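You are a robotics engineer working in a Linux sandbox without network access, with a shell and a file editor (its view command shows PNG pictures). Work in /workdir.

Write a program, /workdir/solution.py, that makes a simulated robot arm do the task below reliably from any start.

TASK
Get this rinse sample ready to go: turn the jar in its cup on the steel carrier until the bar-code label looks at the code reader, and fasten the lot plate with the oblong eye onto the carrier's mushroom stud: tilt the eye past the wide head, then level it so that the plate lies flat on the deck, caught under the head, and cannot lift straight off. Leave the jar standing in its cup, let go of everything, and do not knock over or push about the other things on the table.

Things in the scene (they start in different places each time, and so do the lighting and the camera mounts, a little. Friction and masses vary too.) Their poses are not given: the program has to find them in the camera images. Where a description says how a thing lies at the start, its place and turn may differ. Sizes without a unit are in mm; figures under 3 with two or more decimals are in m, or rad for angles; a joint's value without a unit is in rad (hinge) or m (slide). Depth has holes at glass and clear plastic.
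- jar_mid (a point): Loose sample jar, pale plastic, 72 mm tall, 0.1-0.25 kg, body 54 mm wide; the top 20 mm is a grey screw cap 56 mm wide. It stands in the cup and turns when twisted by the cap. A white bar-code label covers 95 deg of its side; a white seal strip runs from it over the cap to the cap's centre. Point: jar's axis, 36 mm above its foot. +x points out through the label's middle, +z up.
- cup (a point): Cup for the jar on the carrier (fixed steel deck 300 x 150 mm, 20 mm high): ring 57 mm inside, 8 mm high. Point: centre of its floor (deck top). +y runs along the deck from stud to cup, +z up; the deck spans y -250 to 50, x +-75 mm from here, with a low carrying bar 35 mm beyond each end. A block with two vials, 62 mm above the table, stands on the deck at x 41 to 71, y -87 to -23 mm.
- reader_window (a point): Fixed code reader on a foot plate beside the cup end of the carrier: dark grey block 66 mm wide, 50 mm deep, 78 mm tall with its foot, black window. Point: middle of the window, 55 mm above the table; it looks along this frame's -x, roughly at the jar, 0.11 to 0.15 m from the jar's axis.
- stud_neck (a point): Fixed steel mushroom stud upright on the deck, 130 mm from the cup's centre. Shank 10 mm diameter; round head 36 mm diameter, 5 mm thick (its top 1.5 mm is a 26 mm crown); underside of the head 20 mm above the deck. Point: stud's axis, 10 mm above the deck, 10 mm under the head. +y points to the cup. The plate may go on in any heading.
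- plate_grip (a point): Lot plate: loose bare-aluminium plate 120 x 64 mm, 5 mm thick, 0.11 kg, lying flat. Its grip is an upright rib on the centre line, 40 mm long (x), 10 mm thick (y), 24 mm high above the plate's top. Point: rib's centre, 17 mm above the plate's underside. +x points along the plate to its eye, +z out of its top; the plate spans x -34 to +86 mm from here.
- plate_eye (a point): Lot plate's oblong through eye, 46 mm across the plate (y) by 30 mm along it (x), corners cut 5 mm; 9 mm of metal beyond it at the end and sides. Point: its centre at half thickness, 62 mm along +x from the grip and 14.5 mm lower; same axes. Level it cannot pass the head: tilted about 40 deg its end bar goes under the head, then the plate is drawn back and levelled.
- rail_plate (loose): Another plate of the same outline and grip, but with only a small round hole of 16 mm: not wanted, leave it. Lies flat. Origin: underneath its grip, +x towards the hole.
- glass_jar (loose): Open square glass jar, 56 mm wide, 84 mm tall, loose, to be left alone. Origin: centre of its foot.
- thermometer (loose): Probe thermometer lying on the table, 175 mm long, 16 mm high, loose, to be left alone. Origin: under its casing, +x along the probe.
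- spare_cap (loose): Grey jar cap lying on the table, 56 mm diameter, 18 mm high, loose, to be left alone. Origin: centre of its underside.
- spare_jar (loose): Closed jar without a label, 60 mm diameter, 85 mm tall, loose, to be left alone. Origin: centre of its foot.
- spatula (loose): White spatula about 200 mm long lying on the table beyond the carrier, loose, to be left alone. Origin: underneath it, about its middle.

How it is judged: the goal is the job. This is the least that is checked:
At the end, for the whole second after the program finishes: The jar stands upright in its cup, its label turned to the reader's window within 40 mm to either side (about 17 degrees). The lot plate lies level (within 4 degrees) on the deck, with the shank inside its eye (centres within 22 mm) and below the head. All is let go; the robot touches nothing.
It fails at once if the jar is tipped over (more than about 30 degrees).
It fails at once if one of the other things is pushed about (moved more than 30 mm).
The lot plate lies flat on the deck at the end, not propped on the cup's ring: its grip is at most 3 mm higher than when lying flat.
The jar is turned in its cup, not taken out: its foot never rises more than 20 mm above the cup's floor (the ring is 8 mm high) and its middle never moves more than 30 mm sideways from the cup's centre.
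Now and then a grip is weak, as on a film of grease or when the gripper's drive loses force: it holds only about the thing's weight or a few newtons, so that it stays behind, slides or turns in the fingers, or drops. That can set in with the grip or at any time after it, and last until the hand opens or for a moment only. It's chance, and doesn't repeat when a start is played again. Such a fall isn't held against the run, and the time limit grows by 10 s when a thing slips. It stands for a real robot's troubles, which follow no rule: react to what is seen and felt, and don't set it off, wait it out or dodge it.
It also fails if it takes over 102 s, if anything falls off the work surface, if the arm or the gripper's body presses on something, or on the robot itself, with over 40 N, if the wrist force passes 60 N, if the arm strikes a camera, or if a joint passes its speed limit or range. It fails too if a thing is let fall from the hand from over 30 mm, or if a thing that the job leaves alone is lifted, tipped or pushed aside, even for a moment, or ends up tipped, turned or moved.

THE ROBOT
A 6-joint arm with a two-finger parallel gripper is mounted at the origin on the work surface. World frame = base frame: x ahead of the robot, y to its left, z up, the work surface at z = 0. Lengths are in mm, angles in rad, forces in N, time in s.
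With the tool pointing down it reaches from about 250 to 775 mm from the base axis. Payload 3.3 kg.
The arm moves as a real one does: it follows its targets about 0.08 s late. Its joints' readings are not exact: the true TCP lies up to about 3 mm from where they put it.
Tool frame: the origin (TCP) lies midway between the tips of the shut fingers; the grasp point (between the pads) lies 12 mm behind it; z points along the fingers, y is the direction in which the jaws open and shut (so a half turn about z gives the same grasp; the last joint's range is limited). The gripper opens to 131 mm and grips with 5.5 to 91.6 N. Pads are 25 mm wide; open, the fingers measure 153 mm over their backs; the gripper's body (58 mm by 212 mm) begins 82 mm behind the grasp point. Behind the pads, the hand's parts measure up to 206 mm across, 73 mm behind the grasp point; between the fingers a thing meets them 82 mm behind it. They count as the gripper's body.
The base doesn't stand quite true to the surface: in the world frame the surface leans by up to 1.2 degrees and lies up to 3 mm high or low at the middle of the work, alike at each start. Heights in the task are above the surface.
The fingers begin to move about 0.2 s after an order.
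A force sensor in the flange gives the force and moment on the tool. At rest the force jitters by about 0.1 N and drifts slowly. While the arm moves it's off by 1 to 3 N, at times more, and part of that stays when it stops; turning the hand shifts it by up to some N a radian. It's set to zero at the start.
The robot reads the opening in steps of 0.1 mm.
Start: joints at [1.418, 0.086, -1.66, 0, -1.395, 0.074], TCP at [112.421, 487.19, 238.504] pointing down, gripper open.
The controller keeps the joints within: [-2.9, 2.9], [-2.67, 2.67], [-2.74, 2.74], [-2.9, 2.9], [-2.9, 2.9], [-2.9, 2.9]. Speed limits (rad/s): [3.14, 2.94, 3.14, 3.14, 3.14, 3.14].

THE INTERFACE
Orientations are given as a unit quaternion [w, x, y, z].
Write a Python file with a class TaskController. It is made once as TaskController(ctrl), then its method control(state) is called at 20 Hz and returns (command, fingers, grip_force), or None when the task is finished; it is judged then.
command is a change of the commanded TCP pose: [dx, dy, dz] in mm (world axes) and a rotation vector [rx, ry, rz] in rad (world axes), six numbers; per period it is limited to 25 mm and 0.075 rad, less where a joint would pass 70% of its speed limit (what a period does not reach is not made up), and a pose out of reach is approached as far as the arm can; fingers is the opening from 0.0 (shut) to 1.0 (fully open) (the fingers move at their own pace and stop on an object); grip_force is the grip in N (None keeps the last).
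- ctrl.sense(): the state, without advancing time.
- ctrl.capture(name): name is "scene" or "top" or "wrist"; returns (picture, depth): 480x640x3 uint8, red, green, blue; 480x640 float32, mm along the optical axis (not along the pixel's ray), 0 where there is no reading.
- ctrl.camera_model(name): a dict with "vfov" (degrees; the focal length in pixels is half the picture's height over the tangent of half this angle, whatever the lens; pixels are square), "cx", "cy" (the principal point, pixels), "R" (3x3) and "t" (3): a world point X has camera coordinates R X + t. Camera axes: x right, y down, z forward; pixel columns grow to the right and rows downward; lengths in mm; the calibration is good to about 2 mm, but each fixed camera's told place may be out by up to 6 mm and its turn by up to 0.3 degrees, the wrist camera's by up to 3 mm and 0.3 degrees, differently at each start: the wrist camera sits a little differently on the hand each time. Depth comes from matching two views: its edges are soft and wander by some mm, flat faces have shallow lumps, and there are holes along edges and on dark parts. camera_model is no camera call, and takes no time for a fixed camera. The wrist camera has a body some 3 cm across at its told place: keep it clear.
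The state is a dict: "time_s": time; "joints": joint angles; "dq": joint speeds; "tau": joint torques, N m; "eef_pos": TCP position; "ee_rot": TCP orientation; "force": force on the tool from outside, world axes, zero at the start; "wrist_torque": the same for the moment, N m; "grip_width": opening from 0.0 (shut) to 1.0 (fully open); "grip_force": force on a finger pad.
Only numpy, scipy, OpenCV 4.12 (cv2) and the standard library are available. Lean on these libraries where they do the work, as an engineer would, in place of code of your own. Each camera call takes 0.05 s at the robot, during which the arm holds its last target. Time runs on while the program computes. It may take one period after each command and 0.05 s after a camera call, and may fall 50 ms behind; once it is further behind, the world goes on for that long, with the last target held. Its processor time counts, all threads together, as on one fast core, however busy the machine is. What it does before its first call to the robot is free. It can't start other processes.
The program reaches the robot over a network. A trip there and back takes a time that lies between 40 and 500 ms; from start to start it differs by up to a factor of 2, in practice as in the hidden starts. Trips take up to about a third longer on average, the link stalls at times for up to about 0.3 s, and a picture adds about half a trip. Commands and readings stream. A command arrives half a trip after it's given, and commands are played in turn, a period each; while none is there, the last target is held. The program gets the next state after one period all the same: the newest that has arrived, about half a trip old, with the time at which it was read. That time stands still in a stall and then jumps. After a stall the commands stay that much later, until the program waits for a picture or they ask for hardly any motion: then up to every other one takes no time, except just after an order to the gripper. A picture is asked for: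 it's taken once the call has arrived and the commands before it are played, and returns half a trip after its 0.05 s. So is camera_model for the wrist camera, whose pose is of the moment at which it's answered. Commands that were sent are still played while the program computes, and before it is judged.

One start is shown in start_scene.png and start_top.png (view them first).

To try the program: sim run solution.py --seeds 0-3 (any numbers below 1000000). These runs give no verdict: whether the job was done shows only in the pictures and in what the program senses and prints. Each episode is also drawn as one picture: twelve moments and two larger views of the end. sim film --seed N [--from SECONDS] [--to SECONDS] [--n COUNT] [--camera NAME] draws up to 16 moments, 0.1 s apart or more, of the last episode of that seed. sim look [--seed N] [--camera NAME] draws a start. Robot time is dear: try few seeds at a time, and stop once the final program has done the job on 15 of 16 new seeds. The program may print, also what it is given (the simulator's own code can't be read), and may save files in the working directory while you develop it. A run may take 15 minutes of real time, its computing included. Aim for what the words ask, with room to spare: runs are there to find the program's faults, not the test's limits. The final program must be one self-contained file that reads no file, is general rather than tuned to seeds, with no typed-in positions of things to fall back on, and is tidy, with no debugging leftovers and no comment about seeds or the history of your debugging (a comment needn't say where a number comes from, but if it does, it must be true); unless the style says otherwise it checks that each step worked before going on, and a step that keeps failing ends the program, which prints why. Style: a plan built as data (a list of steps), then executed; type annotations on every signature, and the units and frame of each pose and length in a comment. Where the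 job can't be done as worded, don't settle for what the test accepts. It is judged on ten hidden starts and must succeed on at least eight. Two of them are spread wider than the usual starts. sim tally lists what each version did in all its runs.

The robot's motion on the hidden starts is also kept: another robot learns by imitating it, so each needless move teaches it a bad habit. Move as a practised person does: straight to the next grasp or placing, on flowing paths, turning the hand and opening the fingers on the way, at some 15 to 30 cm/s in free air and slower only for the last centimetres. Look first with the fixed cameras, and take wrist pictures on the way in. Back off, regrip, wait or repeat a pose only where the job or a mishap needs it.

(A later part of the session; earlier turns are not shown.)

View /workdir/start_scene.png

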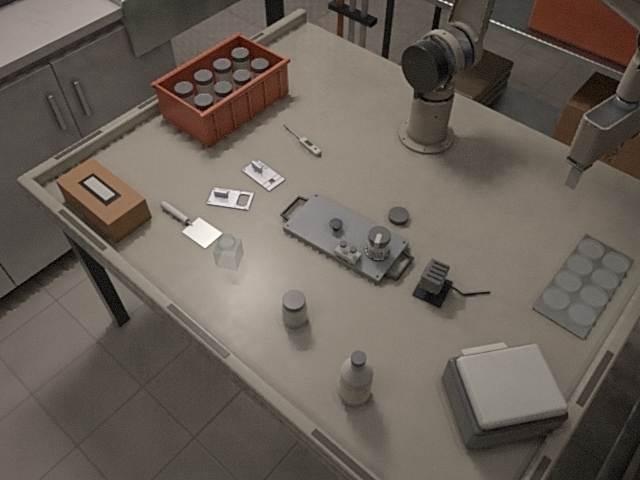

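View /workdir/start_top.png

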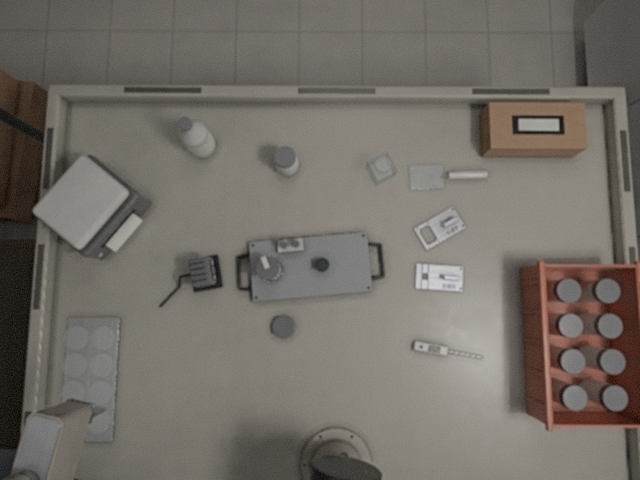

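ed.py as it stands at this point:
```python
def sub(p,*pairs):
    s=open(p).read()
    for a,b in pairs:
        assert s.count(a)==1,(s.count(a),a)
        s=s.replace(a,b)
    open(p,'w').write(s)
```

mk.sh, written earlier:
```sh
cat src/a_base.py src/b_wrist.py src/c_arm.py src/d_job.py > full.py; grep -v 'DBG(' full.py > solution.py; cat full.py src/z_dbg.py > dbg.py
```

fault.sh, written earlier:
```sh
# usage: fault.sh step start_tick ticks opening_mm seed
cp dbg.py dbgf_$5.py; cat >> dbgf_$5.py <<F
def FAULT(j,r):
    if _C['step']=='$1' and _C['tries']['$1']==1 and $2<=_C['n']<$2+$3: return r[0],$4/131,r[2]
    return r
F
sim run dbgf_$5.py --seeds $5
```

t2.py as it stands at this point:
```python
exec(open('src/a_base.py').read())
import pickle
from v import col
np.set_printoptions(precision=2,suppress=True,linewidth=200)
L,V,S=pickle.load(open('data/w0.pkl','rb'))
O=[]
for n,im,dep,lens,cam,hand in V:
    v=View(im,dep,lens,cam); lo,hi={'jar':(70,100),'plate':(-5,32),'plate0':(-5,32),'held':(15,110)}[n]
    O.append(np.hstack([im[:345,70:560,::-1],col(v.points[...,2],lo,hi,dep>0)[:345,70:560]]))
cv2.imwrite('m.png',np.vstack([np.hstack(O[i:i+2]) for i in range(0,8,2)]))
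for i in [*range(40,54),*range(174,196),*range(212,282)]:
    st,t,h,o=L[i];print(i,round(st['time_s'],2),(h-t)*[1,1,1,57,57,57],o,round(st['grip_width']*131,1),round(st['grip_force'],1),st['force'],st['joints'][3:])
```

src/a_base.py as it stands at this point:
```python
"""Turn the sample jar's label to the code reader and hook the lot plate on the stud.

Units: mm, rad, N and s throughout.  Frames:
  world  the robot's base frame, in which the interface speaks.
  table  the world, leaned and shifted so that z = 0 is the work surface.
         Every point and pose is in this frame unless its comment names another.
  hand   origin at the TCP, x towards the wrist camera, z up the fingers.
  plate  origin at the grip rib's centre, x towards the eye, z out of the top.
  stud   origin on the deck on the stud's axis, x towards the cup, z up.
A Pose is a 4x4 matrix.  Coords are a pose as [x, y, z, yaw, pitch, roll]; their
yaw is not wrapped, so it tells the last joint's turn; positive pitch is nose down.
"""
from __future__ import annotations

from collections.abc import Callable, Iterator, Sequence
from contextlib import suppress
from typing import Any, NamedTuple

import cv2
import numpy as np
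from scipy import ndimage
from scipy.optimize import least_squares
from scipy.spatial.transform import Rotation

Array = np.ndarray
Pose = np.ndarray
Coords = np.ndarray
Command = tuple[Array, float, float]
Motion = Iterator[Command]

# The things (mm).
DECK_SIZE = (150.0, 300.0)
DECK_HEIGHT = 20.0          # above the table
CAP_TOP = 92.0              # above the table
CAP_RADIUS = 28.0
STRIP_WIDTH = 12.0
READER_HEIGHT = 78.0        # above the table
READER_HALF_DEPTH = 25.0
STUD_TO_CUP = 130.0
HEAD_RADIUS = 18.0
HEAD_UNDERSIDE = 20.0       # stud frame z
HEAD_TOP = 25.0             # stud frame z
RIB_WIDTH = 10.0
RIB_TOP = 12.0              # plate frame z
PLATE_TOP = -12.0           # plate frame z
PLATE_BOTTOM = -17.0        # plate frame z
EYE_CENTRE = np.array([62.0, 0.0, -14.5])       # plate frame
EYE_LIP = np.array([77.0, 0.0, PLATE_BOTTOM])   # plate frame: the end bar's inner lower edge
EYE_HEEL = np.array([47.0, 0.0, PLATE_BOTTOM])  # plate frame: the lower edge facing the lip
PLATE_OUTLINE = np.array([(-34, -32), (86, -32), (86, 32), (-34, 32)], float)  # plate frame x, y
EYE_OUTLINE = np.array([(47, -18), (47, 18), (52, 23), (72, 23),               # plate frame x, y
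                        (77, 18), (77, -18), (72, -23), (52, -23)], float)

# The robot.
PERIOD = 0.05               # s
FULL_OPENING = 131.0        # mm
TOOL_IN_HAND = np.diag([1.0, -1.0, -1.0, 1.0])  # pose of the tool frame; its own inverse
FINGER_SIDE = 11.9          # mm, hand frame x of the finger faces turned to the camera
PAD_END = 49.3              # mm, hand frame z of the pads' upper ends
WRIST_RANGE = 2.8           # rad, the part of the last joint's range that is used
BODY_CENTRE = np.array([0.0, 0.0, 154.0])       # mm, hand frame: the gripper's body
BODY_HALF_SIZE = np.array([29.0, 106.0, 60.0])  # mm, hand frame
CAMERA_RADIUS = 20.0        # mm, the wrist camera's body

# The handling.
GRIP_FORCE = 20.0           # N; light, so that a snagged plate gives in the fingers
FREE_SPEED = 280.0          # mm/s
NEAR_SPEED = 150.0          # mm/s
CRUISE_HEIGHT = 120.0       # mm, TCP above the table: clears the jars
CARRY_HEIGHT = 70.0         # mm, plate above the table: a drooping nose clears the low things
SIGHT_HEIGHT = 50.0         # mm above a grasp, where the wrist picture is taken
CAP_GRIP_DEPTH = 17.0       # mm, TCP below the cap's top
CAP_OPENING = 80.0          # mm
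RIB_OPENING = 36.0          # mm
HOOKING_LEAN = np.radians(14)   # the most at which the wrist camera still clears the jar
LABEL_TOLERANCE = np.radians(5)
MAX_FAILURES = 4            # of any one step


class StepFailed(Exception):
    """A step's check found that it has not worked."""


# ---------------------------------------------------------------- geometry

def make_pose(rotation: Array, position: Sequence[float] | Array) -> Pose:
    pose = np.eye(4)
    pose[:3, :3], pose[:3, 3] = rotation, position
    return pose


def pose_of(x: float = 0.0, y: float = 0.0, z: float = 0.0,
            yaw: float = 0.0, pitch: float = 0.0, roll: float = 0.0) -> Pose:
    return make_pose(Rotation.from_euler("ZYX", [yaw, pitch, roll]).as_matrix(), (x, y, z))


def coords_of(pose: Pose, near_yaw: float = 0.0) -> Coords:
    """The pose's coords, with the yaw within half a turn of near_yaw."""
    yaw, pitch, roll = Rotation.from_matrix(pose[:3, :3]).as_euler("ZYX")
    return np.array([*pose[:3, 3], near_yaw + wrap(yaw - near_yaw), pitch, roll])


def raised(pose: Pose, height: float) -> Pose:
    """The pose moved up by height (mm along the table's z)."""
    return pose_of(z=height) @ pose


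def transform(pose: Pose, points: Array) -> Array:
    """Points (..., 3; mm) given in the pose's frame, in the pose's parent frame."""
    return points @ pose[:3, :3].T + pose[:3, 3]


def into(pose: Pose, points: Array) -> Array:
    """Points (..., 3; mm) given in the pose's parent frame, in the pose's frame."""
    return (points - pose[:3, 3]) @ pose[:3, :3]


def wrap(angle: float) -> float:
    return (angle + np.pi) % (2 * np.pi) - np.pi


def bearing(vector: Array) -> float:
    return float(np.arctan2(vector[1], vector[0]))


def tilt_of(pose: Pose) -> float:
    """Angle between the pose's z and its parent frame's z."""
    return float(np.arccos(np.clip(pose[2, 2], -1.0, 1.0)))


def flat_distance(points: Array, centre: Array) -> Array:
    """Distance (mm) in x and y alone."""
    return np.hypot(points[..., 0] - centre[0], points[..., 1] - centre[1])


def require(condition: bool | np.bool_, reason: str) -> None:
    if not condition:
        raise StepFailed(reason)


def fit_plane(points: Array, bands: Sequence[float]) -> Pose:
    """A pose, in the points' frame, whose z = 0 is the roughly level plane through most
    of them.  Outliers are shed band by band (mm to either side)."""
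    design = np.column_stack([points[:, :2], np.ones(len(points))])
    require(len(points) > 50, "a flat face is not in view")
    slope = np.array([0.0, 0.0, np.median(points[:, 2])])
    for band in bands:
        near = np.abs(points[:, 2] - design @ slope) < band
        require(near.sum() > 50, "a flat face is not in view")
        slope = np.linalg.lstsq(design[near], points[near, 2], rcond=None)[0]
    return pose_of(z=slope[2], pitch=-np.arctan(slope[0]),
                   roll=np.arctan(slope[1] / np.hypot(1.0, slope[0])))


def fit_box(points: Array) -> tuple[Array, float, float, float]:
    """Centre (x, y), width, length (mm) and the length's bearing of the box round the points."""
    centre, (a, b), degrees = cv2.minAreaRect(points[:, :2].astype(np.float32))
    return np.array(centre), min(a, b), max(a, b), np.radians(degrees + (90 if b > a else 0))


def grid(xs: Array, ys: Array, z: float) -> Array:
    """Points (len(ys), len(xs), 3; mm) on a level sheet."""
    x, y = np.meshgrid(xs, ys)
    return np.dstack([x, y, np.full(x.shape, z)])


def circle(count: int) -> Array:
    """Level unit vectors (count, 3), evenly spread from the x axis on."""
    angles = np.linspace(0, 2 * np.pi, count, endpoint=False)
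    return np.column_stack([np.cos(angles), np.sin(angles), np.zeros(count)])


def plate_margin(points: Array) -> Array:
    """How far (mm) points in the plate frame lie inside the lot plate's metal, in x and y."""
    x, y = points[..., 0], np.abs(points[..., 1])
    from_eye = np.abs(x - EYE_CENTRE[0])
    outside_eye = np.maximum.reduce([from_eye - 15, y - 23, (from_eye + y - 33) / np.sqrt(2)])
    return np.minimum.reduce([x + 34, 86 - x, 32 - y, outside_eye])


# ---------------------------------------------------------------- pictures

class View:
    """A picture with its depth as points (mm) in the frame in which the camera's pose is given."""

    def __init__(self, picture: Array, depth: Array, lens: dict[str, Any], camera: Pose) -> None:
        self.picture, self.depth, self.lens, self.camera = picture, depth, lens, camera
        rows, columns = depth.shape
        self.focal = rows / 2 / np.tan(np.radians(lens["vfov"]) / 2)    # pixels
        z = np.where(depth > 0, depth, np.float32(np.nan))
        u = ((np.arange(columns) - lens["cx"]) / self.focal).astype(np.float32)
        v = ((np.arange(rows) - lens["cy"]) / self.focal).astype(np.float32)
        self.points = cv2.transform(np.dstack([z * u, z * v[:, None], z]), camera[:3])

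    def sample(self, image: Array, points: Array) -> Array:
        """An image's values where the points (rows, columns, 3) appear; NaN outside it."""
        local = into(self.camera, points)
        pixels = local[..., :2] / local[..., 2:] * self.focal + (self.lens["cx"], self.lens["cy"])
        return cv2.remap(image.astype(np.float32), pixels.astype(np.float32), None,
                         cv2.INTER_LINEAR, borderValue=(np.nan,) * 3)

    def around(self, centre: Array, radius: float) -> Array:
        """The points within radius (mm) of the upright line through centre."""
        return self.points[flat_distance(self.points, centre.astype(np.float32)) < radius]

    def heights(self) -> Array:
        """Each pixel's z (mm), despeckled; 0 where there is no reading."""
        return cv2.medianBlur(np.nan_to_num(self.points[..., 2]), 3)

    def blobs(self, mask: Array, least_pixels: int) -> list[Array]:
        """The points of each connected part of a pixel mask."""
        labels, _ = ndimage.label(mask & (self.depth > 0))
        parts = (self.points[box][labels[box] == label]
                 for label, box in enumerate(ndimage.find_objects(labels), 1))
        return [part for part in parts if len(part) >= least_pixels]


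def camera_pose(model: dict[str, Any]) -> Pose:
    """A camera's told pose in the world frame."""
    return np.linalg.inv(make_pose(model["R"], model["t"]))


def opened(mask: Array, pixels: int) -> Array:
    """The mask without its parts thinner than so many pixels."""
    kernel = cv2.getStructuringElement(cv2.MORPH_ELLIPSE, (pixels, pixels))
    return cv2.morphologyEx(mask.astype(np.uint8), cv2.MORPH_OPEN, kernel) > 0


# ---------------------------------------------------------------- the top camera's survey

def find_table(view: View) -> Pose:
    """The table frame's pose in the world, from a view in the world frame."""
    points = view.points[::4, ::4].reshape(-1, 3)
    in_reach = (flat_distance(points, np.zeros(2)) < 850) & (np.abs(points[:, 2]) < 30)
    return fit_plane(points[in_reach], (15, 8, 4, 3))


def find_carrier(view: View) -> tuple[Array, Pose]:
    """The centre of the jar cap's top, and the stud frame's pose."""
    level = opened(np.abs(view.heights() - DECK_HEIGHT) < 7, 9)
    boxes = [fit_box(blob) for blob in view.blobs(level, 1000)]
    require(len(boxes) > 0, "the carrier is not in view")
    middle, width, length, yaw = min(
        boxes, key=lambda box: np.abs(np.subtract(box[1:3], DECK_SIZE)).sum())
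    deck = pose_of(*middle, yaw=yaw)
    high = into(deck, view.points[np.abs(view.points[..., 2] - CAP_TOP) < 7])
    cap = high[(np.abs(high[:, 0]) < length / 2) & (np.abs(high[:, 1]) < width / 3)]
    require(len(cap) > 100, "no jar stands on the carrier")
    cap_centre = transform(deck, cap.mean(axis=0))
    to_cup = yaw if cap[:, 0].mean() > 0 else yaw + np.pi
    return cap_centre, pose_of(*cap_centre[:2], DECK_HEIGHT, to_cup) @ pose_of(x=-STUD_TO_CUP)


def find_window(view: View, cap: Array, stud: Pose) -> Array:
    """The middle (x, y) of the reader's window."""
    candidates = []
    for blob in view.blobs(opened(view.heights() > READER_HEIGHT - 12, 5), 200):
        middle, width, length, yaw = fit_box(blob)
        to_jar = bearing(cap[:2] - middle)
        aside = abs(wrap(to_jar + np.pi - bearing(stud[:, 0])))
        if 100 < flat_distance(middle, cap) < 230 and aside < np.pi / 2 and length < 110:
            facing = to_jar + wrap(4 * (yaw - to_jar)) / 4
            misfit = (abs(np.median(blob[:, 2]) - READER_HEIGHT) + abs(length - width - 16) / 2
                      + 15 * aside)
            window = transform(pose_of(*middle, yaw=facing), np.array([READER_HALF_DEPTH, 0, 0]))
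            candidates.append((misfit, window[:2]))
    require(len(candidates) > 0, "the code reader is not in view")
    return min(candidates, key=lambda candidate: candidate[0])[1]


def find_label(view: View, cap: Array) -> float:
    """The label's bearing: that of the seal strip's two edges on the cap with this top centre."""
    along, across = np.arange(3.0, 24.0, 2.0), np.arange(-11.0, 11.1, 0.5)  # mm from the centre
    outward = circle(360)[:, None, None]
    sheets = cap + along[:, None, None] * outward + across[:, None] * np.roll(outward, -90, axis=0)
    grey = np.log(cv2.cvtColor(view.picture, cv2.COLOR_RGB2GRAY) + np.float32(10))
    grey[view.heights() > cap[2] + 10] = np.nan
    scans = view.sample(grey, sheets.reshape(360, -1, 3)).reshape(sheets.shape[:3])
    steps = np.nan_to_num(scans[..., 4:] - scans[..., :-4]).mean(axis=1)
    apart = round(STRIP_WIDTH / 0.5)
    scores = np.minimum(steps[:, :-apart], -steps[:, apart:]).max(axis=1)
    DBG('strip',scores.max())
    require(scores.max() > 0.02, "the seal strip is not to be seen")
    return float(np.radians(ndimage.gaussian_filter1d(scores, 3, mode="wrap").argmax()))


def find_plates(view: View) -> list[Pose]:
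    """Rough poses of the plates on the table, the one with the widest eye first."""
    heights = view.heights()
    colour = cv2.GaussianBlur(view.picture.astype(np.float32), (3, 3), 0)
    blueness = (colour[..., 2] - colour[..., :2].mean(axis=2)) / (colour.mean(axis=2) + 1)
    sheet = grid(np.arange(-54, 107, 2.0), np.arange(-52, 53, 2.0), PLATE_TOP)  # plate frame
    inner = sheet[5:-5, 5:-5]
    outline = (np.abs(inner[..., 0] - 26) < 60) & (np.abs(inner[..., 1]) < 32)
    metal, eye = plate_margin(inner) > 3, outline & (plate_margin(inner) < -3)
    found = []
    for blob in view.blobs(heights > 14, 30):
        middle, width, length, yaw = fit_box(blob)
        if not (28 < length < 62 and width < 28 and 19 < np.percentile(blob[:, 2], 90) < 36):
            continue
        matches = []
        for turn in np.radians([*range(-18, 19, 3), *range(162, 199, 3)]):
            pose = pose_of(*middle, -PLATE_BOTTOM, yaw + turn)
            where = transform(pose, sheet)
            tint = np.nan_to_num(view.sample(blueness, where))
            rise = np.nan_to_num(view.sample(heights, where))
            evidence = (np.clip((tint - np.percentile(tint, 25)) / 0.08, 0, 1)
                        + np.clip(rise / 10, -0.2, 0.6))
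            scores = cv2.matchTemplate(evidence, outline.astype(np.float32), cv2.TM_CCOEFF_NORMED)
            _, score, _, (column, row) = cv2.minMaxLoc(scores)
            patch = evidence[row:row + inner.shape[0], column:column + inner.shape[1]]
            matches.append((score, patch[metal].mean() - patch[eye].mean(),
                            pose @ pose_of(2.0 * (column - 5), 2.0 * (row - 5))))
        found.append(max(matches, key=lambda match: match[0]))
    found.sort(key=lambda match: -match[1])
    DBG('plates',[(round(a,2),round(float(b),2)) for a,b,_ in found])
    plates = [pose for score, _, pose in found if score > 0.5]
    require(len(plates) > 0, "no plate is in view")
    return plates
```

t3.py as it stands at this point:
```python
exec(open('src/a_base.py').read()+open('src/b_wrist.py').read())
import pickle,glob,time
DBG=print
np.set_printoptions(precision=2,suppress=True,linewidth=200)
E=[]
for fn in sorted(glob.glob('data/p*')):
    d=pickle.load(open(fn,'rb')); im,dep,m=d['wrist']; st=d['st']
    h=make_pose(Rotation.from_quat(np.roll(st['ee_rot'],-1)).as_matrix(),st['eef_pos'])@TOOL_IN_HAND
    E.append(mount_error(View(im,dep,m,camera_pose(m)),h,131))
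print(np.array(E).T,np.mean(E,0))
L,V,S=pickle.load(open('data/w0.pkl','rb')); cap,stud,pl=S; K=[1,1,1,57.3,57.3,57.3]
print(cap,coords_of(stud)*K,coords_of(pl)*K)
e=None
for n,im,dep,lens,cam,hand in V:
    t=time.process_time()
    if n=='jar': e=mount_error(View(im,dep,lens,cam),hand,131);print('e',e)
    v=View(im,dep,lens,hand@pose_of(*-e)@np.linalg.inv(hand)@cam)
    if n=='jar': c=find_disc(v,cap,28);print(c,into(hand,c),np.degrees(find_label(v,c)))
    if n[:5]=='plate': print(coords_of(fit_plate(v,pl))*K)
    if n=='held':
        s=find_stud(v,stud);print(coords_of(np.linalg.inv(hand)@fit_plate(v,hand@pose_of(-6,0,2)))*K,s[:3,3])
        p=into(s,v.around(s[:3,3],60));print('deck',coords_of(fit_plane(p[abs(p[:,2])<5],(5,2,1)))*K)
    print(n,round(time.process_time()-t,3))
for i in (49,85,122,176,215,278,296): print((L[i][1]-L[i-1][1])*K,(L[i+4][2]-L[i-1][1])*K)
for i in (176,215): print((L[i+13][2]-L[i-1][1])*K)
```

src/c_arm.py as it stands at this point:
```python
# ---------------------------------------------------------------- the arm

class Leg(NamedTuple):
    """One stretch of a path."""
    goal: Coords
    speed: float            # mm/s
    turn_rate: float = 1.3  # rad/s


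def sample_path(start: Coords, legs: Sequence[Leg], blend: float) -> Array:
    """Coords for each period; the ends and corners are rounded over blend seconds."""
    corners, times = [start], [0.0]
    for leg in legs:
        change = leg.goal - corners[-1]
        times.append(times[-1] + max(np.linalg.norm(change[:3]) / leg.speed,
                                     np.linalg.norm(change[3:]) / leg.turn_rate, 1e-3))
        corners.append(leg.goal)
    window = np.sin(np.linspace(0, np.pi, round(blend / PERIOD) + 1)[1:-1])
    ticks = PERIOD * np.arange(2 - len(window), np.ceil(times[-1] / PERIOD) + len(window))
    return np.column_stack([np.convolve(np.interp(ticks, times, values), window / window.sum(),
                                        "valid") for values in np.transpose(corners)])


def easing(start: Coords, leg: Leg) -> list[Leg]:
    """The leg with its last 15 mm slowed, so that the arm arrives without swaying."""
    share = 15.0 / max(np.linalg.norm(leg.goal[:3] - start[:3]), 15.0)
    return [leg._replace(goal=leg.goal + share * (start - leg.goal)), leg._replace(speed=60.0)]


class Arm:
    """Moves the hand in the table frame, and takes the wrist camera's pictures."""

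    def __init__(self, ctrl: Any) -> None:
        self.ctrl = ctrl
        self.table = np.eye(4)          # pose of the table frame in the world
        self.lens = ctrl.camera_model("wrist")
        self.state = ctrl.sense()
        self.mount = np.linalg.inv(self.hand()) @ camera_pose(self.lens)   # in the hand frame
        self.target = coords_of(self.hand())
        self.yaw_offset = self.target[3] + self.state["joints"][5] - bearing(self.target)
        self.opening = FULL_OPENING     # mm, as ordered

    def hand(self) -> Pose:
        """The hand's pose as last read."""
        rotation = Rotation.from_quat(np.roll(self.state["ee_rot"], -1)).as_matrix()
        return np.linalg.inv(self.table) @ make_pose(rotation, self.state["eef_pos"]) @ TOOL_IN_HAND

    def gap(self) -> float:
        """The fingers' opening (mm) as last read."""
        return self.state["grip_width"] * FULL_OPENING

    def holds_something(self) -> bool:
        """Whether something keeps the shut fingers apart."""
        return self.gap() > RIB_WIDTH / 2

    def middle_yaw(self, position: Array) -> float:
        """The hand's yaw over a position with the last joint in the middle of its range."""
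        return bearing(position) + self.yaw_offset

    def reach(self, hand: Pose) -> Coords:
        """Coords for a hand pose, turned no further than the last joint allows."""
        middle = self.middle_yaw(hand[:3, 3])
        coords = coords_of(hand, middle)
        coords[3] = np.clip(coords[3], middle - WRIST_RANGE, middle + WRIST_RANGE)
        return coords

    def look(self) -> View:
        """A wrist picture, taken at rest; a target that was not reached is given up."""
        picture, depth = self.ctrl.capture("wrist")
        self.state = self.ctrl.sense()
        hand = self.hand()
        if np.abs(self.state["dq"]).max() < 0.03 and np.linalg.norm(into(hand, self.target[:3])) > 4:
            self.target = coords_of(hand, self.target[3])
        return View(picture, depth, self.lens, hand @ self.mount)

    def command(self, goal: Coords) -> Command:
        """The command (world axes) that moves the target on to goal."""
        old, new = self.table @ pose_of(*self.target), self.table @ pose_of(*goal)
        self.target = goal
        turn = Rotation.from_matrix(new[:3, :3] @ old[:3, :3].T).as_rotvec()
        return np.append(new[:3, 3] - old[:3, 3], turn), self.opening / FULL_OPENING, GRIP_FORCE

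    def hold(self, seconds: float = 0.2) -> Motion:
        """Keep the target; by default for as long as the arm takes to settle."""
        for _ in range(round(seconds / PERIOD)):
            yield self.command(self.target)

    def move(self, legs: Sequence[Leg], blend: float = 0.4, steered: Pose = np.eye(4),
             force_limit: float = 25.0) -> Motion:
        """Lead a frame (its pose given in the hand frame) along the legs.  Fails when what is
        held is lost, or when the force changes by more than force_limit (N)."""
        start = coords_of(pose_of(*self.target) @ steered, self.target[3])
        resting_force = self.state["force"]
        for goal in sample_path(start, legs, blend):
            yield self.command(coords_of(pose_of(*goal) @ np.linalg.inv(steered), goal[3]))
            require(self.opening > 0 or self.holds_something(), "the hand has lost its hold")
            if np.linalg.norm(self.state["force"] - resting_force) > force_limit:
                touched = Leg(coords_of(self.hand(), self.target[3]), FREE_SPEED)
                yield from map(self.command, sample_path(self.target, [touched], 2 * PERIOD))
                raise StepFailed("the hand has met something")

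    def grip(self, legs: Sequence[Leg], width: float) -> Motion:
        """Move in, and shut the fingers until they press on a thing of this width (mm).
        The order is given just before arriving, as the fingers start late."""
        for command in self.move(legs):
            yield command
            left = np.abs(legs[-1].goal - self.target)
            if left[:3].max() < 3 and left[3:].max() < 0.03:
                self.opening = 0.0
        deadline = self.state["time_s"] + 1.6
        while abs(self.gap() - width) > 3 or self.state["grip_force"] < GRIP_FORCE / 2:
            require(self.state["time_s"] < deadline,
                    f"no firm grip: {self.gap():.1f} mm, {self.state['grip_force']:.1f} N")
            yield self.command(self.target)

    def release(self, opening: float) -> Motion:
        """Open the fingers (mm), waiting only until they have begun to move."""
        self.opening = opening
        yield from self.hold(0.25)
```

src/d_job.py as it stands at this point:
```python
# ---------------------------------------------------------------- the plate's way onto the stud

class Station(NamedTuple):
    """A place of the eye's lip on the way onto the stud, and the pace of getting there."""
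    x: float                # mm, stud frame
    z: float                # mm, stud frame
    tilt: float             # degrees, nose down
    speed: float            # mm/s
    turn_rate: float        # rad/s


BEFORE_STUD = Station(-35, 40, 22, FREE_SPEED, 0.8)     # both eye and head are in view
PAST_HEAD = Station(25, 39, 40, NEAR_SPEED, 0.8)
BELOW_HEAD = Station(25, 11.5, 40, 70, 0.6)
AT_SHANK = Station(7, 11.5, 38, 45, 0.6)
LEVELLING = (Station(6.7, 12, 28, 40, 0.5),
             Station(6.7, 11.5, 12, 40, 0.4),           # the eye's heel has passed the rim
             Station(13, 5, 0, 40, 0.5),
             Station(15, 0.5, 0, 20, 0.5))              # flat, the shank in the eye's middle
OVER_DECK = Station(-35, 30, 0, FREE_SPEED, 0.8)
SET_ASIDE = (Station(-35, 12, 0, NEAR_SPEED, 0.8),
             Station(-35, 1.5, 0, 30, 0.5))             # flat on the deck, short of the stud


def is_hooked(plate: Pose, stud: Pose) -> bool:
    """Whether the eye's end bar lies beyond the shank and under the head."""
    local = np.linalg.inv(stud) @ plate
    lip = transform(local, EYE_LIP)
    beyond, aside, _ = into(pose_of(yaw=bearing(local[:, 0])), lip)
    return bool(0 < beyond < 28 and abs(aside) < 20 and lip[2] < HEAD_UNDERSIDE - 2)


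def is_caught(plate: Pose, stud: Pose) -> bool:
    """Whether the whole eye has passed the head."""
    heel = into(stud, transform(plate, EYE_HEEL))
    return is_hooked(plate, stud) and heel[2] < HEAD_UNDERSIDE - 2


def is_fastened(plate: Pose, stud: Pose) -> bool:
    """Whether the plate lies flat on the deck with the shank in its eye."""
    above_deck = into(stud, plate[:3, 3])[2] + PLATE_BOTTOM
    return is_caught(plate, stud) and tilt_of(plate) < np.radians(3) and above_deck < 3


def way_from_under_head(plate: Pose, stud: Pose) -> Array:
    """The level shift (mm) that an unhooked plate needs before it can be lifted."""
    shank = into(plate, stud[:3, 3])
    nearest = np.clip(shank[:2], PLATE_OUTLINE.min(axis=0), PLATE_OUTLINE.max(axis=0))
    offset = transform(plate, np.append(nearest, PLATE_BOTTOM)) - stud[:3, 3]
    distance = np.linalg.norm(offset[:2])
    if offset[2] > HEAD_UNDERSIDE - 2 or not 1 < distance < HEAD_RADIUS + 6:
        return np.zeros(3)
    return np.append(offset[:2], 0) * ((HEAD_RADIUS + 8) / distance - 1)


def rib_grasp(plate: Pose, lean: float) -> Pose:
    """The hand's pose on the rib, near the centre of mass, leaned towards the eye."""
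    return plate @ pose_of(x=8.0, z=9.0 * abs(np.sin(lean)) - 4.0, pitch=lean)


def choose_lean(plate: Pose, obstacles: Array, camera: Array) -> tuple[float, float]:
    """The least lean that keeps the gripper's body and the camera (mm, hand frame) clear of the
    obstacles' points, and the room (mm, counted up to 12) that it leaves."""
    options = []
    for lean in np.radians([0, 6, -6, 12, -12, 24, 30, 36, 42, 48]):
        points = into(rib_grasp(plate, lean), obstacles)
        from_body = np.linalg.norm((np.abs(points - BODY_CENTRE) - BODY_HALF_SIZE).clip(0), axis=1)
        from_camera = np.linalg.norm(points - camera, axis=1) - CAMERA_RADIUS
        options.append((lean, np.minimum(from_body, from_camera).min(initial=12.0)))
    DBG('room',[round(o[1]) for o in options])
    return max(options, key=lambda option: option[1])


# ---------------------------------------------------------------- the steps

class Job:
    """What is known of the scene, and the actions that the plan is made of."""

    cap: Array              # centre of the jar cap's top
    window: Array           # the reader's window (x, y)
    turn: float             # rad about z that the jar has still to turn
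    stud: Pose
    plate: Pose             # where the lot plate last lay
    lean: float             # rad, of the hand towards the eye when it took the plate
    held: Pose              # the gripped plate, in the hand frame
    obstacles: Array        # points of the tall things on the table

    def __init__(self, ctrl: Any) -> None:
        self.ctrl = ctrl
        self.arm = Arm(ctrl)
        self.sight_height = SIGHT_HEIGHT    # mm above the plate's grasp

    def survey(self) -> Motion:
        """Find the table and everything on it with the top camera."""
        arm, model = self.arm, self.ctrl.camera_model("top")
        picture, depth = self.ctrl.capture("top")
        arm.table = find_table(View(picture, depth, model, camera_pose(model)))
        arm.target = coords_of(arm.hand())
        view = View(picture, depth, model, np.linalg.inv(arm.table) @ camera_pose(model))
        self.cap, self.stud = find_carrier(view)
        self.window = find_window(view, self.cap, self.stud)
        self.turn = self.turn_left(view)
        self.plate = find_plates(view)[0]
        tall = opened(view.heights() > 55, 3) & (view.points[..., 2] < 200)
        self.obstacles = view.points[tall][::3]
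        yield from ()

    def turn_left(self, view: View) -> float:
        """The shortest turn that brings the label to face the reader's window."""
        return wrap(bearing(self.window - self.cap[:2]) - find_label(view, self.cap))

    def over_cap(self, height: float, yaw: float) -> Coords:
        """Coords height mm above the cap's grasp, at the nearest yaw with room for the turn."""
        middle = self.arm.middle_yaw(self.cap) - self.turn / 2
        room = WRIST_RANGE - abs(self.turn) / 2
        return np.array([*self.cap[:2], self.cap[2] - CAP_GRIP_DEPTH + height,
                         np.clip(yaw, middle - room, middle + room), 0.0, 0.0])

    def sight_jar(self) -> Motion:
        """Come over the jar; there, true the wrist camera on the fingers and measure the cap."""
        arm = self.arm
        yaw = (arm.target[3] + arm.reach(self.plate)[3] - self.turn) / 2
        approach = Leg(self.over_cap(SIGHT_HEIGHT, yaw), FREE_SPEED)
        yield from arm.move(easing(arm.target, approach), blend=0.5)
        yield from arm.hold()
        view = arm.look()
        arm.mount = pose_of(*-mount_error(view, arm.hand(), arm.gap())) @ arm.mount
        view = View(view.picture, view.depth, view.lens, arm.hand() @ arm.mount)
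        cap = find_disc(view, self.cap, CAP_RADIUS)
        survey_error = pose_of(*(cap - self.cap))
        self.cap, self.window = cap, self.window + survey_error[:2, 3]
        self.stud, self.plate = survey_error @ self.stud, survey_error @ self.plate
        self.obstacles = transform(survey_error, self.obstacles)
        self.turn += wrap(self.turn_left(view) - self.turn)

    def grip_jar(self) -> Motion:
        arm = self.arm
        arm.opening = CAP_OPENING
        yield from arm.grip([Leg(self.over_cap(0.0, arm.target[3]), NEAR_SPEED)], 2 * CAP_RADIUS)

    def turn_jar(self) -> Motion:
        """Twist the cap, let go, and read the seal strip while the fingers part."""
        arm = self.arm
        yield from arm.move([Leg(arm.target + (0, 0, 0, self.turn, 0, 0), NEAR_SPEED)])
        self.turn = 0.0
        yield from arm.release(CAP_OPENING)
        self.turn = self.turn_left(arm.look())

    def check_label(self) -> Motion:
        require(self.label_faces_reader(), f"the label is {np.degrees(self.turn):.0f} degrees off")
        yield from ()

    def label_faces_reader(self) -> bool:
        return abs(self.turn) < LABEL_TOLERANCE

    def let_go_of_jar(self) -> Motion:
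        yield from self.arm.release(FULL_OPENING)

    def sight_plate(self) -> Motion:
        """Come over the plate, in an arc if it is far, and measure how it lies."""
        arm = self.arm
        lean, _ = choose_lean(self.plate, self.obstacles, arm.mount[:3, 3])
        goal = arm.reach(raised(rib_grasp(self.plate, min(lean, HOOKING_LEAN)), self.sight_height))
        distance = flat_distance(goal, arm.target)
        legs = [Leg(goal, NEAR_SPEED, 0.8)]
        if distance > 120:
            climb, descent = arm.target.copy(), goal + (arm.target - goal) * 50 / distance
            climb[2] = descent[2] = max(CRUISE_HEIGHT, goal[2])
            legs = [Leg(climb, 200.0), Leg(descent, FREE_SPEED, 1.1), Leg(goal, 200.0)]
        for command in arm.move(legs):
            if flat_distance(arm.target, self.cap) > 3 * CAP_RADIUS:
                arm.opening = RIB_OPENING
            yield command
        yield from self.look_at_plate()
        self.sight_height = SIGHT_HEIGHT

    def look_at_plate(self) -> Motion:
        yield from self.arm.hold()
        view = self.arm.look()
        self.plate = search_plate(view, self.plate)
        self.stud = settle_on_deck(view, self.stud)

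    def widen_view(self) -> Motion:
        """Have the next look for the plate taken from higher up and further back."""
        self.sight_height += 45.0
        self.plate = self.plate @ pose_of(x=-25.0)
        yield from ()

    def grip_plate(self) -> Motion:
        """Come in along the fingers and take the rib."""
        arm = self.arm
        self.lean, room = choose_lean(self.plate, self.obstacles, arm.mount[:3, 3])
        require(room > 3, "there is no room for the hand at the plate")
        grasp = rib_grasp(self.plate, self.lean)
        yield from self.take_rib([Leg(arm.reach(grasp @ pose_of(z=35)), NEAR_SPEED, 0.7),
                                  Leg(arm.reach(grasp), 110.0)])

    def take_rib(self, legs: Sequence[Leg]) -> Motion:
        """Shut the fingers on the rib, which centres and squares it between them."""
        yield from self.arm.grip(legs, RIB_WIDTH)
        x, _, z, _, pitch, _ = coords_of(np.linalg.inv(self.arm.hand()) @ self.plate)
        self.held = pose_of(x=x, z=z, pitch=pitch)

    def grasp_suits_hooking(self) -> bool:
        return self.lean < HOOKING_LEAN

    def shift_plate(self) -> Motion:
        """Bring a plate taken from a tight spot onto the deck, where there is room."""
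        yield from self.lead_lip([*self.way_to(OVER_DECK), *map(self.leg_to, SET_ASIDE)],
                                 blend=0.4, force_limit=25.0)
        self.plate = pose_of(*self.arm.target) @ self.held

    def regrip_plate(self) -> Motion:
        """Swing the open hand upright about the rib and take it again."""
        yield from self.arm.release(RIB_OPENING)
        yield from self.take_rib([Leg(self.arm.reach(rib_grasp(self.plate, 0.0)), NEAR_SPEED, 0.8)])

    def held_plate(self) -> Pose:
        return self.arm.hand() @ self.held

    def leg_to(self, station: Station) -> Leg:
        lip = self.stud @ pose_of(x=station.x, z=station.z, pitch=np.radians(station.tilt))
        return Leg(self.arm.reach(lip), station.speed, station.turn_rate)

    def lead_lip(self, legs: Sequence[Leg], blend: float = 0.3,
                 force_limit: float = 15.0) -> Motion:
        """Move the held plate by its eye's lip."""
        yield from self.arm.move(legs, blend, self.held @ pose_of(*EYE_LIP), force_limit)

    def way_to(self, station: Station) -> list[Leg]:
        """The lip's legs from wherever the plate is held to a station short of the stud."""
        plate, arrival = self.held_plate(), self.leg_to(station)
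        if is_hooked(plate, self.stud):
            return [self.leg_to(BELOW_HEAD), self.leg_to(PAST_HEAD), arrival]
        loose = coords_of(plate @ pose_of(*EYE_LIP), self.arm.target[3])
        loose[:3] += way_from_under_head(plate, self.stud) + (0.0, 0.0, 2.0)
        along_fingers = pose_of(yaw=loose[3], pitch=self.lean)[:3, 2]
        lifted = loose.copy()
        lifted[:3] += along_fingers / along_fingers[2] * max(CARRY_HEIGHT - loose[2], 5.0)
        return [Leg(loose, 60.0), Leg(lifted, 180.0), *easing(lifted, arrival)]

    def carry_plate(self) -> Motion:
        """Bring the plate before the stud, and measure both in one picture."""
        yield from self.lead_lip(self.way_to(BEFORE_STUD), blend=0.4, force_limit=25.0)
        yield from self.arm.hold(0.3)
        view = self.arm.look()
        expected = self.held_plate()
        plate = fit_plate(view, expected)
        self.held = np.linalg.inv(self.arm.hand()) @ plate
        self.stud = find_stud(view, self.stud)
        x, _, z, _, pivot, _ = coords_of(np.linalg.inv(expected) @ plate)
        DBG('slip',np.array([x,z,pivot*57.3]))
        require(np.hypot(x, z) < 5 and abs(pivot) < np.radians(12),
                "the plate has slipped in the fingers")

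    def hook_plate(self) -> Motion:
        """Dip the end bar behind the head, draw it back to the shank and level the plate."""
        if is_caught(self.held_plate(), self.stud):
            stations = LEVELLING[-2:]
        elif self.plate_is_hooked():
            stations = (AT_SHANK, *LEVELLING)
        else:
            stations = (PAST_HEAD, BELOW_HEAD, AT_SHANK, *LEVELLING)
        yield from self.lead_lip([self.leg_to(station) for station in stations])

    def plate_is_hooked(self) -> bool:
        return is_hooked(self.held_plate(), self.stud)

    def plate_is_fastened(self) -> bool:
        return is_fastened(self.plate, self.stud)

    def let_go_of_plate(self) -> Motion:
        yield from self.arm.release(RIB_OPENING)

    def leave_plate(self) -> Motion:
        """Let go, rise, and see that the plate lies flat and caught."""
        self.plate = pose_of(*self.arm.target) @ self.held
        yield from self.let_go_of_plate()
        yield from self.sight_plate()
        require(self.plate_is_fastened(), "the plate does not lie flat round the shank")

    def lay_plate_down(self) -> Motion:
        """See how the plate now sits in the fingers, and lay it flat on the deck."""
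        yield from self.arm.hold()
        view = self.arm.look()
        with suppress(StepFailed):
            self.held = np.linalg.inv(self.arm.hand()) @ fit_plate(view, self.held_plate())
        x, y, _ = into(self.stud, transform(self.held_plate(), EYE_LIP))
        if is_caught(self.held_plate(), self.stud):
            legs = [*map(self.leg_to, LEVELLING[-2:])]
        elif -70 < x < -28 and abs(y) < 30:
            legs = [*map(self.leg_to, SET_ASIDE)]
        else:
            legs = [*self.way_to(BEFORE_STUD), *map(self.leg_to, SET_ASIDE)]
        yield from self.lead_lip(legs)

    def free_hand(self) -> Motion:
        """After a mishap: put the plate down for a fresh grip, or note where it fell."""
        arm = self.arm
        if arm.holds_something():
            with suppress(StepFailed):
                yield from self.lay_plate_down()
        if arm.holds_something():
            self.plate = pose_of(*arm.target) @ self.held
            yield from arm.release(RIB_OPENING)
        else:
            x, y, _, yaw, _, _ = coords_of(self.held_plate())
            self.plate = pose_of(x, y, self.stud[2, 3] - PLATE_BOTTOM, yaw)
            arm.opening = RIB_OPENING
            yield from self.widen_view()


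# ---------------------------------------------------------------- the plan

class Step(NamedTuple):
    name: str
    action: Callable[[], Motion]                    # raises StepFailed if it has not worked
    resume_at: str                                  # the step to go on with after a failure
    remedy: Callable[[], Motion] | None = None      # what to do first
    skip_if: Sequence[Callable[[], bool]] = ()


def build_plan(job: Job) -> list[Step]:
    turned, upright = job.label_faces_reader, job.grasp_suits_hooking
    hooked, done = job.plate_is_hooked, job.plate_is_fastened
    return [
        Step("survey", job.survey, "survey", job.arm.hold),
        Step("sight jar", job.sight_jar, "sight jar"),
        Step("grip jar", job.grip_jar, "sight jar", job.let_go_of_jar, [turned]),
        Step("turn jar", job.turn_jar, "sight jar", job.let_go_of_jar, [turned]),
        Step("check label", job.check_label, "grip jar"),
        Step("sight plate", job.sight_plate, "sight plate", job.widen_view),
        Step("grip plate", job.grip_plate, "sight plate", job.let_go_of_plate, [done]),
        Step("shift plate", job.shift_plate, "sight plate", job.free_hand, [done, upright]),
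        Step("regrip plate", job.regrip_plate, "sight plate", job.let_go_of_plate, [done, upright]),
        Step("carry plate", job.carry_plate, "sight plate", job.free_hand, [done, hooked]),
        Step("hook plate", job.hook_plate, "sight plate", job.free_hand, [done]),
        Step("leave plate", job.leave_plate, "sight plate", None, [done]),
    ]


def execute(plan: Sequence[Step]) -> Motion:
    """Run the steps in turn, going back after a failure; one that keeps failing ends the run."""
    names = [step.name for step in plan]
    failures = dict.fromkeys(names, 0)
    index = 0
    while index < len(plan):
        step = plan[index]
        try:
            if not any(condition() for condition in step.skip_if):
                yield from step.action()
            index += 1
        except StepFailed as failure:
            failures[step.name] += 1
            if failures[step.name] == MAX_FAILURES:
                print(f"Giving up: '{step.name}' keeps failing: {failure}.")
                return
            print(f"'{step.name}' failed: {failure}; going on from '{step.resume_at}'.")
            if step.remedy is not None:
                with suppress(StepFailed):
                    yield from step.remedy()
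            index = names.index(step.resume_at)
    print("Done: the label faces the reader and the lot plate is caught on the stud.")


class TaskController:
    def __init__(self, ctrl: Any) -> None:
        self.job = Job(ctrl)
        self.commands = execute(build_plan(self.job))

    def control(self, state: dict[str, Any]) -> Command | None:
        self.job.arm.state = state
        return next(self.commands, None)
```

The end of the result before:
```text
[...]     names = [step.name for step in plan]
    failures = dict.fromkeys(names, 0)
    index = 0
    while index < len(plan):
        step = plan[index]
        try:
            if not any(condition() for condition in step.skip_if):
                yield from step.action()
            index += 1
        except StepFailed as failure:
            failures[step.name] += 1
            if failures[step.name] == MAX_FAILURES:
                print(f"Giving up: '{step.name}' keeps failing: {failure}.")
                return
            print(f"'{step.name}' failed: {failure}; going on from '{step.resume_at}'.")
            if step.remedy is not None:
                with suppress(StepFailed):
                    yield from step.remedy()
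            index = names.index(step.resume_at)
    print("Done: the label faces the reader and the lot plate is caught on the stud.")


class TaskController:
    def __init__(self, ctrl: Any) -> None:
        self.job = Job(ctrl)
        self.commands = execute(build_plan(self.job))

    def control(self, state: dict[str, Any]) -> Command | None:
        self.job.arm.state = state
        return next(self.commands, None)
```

```bash
cd /workdir; python3 - <<'E'
from ed import sub
sub('src/a_base.py',("MAX_FAILURES = 4","MAX_FAILURES = 5"),
('''    return cap_centre, pose_of(*cap_centre[:2], DECK_HEIGHT, to_cup) @ pose_of(x=-STUD_TO_CUP)
''','''    near = view.around(cap_centre - STUD_TO_CUP * pose_of(yaw=to_cup)[:3, 0], 2 * HEAD_RADIUS)
    head = near[np.abs(near[:, 2] - DECK_HEIGHT - HEAD_TOP) < 10]
    require(len(head) > 15, "the stud is not in view")
    axis = head.mean(axis=0)
    return cap_centre, pose_of(*axis[:2], DECK_HEIGHT, bearing(cap_centre - axis))
'''))
sub('src/b_wrist.py',("< 0.45,","< 0.6,"))
sub('src/c_arm.py',('''        deadline = self.state["time_s"] + 1.6
        while abs(self.gap() - width) > 3 or self.state["grip_force"] < GRIP_FORCE / 2:
            require(self.state["time_s"] < deadline,
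                    f"no firm grip: {self.gap():.1f} mm, {self.state['grip_force']:.1f} N")
            yield self.command(self.target)
''','''        deadline = self.state["time_s"] + 2.0
        while abs(self.gap() - width) > 3 or not self.grips_firmly():
            if self.gap() < width + 1:
                deadline = min(deadline, self.state["time_s"] + 0.2)
            require(self.state["time_s"] < deadline,
                    f"no firm grip: {self.gap():.1f} mm, {self.state['grip_force']:.1f} N")
            yield self.command(self.target)
'''),("    def middle_yaw",'''    def grips_firmly(self) -> bool:
        return self.state["grip_force"] > GRIP_FORCE / 2

    def middle_yaw'''),
('''        if np.abs(self.state["dq"]).max() < 0.03 and np.linalg.norm(into(hand, self.target[:3])) > 4:''','''        at_rest = np.abs(self.state["dq"]).max() < 0.01
        if at_rest and np.linalg.norm(self.target[:3] - hand[:3, 3]) > 4:'''))
sub('src/d_job.py',
('''        yield from self.arm.release(RIB_OPENING)
        yield from self.take_rib([Leg(self.arm.reach(rib_grasp(self.plate, 0.0)), NEAR_SPEED, 0.8)])
''','''        self.lean = 0.0
        upright = self.arm.reach(rib_grasp(self.plate, self.lean))
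        yield from self.let_go_of_plate()
        yield from self.take_rib([Leg(upright, NEAR_SPEED, 0.8)])
'''),
('''        along_fingers = pose_of(yaw=loose[3], pitch=self.lean)[:3, 2]
        lifted = loose.copy()
        lifted[:3] += along_fingers / along_fingers[2] * max(CARRY_HEIGHT - loose[2], 5.0)
''','''        slant = self.lean if flat_distance(loose, self.stud[:3, 3]) > 120 else 0.0
        way_up = pose_of(yaw=loose[3], pitch=slant)[:3, 2]
        lifted = loose.copy()
        lifted[:3] += way_up / way_up[2] * max(CARRY_HEIGHT - loose[2], 5.0)
'''),
('''to a station short of the stud."""''','''to a station short of the stud.
        The hand leaves along its fingers, as it came, but straight up when near the stud."""'''),
("force_limit: float = 15.0","force_limit: float = 12.0"),
('''        require(np.hypot(x, z) < 5 and abs(pivot) < np.radians(12),
                "the plate has slipped in the fingers")
''','''        require(abs(x) < 11 and abs(z) < 5 and abs(pivot) < np.radians(7),
                "the plate has slipped in the fingers")
        require(self.arm.grips_firmly(), "the grip has gone slack")
'''),
('''        self.turn = self.turn_left(view)
        self.plate = find''','''        self.turn = 0.0
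        with suppress(StepFailed):      # only a first idea; the wrist camera measures it
            self.turn = self.turn_left(view)
        self.plate = find'''),
('''        self.turn += wrap(self.turn_left(view) - self.turn)
''','''        planned_way = self.turn + wrap(self.turn_left(view) - self.turn)
        self.turn = planned_way if abs(planned_way) < 1.1 * np.pi else wrap(planned_way)
'''),
('''            if failures[step.name] == MAX_FAILURES:
                print(f"Giving up: '{step.name}' keeps failing: {failure}.")
                return
            print(f"'{step.name}' failed: {failure}; going on from '{step.resume_at}'.")
''','''            print(f"'{step.name}' failed: {failure}.")
'''),
('''            index = names.index''','''            if failures[step.name] == MAX_FAILURES:
                print(f"Giving up: '{step.name}' keeps failing: {failure}.")
                return
            index = names.index'''))
E
sh mk.sh; cat > t9.py <<'E'
import pickle,glob
exec(open('full.py').read())
DBG=lambda *a:0
np.set_printoptions(precision=2,suppress=True,linewidth=200)
for fn in sorted(glob.glob('data/r*')):
    L,V,top,J=pickle.load(open(fn,'rb')); o=J['obstacles']; b=o[(o[:,2]>160)&(o[:,0]>600)].mean(0)
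    r=[]
    for n,im,dep,lens,cam,h in V:
        if n=='carry plate':
            v=View(im,dep,lens,cam); P=transform(J['stud'],grid(np.arange(-11,11.),np.arange(-11,11.),24)); r=[v.sample(im,P).mean(),v.sample(dep==0,P).mean()]
    g=np.concatenate([cv2.GaussianBlur(x[1].mean(2),(5,5),0)[:260].ravel() for x in V[:2]]); d=np.concatenate([x[2][:260].ravel()==0 for x in V[:2]])
    print('bottle',b.round(),'stud grey,holes',np.array(r),'holes by grey',np.array([d[(g>=a)&(g<a+8)].mean() if ((g>=a)&(g<a+8)).any() else -1 for a in range(8,64,8)]))
E
python3 t9.py; sh fault.sh 'hook plate' 33 12 16 7;  sh fault.sh 'carry plate' 17 8 14 0; sim run dbg.py --seeds 11
```

```text
bottle [815. 416. 166.] stud grey,holes [76.88  0.  ] holes by grey [0.2  0.09 0.13 0.05 0.02 0.02 0.01]
bottle [805. 377. 168.] stud grey,holes [84.04  0.01] holes by grey [-1.   -1.    0.26  0.07  0.02  0.01  0.01]
bottle [800. 328. 168.] stud grey,holes [64.7  0. ] holes by grey [0.17 0.09 0.11 0.06 0.02 0.01 0.01]
bottle [831. 360. 162.] stud grey,holes [58.38  0.  ] holes by grey [0.06 0.12 0.12 0.08 0.03 0.02 0.01]
bottle [790. 355. 169.] stud grey,holes [] holes by grey [-1.    1.    0.43  0.32  0.09  0.02  0.01]
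bottle [805. 377. 167.] stud grey,holes [83.6  0. ] holes by grey [-1.   -1.    0.13  0.05  0.01  0.01  0.  ]
bottle [835. 312. 168.] stud grey,holes [57.93  0.01] holes by grey [0.22 0.16 0.13 0.06 0.03 0.01 0.02]
bottle [803. 378. 167.] stud grey,holes [58.03  0.  ] holes by grey [0.13 0.11 0.15 0.09 0.02 0.01 0.01]
bottle [790. 355. 169.] stud grey,holes [87.14  0.  ] holes by grey [-1.    0.67  0.17  0.06  0.02  0.01  0.01]
bottle [833. 283. 168.] stud grey,holes [67.72  0.01] holes by grey [0.03 0.12 0.13 0.08 0.03 0.01 0.01]
bottle [815. 349. 166.] stud grey,holes [54.25  0.  ] holes by grey [0.2  0.23 0.12 0.08 0.03 0.01 0.01]
bottle [851. 368. 168.] stud grey,holes [79.47  0.  ] holes by grey [-1.   -1.    0.02  0.04  0.01  0.    0.  ]
bottle [796. 304. 166.] stud grey,holes [138.93   0.01] holes by grey [0.13 0.07 0.09 0.11 0.01 0.01 0.01]
bottle [815. 316. 166.] stud grey,holes [79.97  0.  ] holes by grey [0.07 0.18 0.14 0.06 0.02 0.01 0.01]
bottle [797. 304. 166.] stud grey,holes [88.79  0.  ] holes by grey [0.12 0.06 0.1  0.11 0.01 0.01 0.01]
bottle [801. 328. 167.] stud grey,holes [64.64  0.  ] holes by grey [0.1  0.15 0.13 0.05 0.03 0.02 0.01]
bottle [832. 361. 162.] stud grey,holes [58.04  0.  ] holes by grey [0.32 0.11 0.1  0.07 0.03 0.03 0.02]
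bottle [790. 356. 169.] stud grey,holes [87.6  0. ] holes by grey [-1.    0.67  0.17  0.06  0.02  0.01  0.01]
seed 7: stopped at 16.70 s: the force at the wrist passed 60 N (16.7 s, 0.16 s of it while the program computed)
  peaks (forces smoothed over 0.04 s; joint_speed as a share of its limit): {'wrist_N': 61.5, 'joint_speed': 0.49}
  printed:
      0.1 survey: F 0.0 cap [538.4  154.02  91.58] plate [ 513.43 -352.45   17.    113.06] turn 87.5
      3.6 sight jar: F 4.0 cap [538.47 156.35  91.25] turn 88.5
      6.9 turn jar: F 6.1 cap [538.47 156.35  91.25] turn -0.5
     10.0 sight plate: F 4.3 [ 509.11 -352.09   16.09  109.83   -0.18    0.15] j6 -2.49
       slip [-0.02  0.18 -0.02]
     13.8 carry plate: F 4.3 held [-8.31  0.1   4.2   0.21  0.06  0.  ] gmin 20.0
     16.5 hook plate: F 4.2 gmin 0.0 lip [ 6.51 -0.52 12.93] [ 6.58 -0.41 13.28]
    'hook plate' failed: the hand has lost its hold.
     16.6 sight plate: F 35.2 [502.79 -60.93  35.75  81.33   0.     0.  ] j6 -1.27
seed 7 drawn, picture: /workdir/pics/film_33_7.png
1 run
seed 0: ran (28.69 s, 0.4 s of it while the program computed)
  peaks (forces smoothed over 0.04 s; joint_speed as a share of its limit): {'wrist_N': 5.6, 'joint_speed': 0.42}
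  printed:
      0.1 survey: F 0.0 cap [541.06  62.09  91.3 ] plate [ 572.07 -384.58   17.     53.93] turn 117.8
      4.0 sight jar: F 6.7 cap [539.07  62.61  87.63] turn 118.8
      7.6 turn jar: F 6.6 cap [539.07  62.61  87.63] turn -0.2
     10.5 sight plate: F 5.0 [ 571.35 -385.56   13.06   56.03   -0.24    0.32] j6 -1.46
     13.5 carry plate: F 5.0 held [-8.16  0.    3.81  0.    0.04  0.  ] gmin 0.0
    'carry plate' failed: the hand has lost its hold.
     14.9 sight plate: F 2.7 [ 479.38 -208.7    33.33   70.81    0.      0.  ] j6 -1.55
    'sight plate' failed: the lot plate is not in view with its rib up.
     16.2 sight plate: F 2.0 [ 471.16 -232.31   33.33   70.81    0.      0.  ] j6 -1.59
    'sight plate' failed: the lot plate is not in view with its rib up.
     17.4 sight plate: F 2.1 [ 507.75 -277.29   11.85   36.01   -0.16    0.19] j6 -1.64
       slip [ 0.81  1.07 -0.08]
     22.4 carry plate: F 5.0 held [-7.3   0.39  4.66 -0.01 -0.05  0.3 ] gmin 20.0
     25.6 hook plate: F 5.0 gmin 20.0 lip [ 7.28  0.01 11.41] [ 7.36  0.3  11.68]
     27.2 leave plate: F 2.3 eye in stud [-0.93  0.59 -0.18  0.19 -0.26  0.4 ] stud now [0.58 0.46 0.23] dq [0.57 0.29 0.3  0.9  0.29 0.23 0.22 0.16]
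    Done: the label faces the reader and the lot plate is caught on the stud.
    /workdir/data/r17404236208.pkl
seed 0 drawn, picture: /workdir/pics/film_34_0.png
1 run
seed 11: ran (24.01 s, 0.21 s of it while the program computed)
  peaks (forces smoothed over 0.04 s; joint_speed as a share of its limit): {'wrist_N': 7.56, 'joint_speed': 0.42}
  printed:
      0.1 survey: F 0.0 cap [486.14 120.77  91.48] plate [ 530.03 -448.82   17.    108.12] turn -90.3
      3.6 sight jar: F 3.3 cap [489.73 121.3   90.98] turn -91.3
      7.2 turn jar: F 2.6 cap [489.73 121.3   90.98] turn 0.7
       room [0, 0, 0, 0, 0, 5, 12, 12, 12, 12]
     10.5 sight plate: F 3.8 [ 535.01 -451.13   16.35  108.03   -0.1    -0.44] j6 -2.33
       room [0, 0, 0, 0, 0, 3, 12, 12, 12, 12]
       slip [ 3.04 -3.99  0.63]
     18.0 carry plate: F 2.6 held [-5.38  0.01  1.65  0.    0.56 -0.14] gmin 20.0
     21.0 hook plate: F 5.4 gmin 20.0 lip [ 6.06 -0.66 12.78] [ 6.13 -0.43 13.29]
     22.5 leave plate: F 2.2 eye in stud [-1.02 -0.44 -0.1  -0.15 -0.25 -0.11] stud now [ 0.24 -0.42  0.67] dq [0.43 0.13 0.6  0.94 0.33]
    Done: the label faces the reader and the lot plate is caught on the stud.
    /workdir/data/r17423785898.pkl
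seed 11 drawn, picture: /workdir/pics/film_35_11.png
1 run
```

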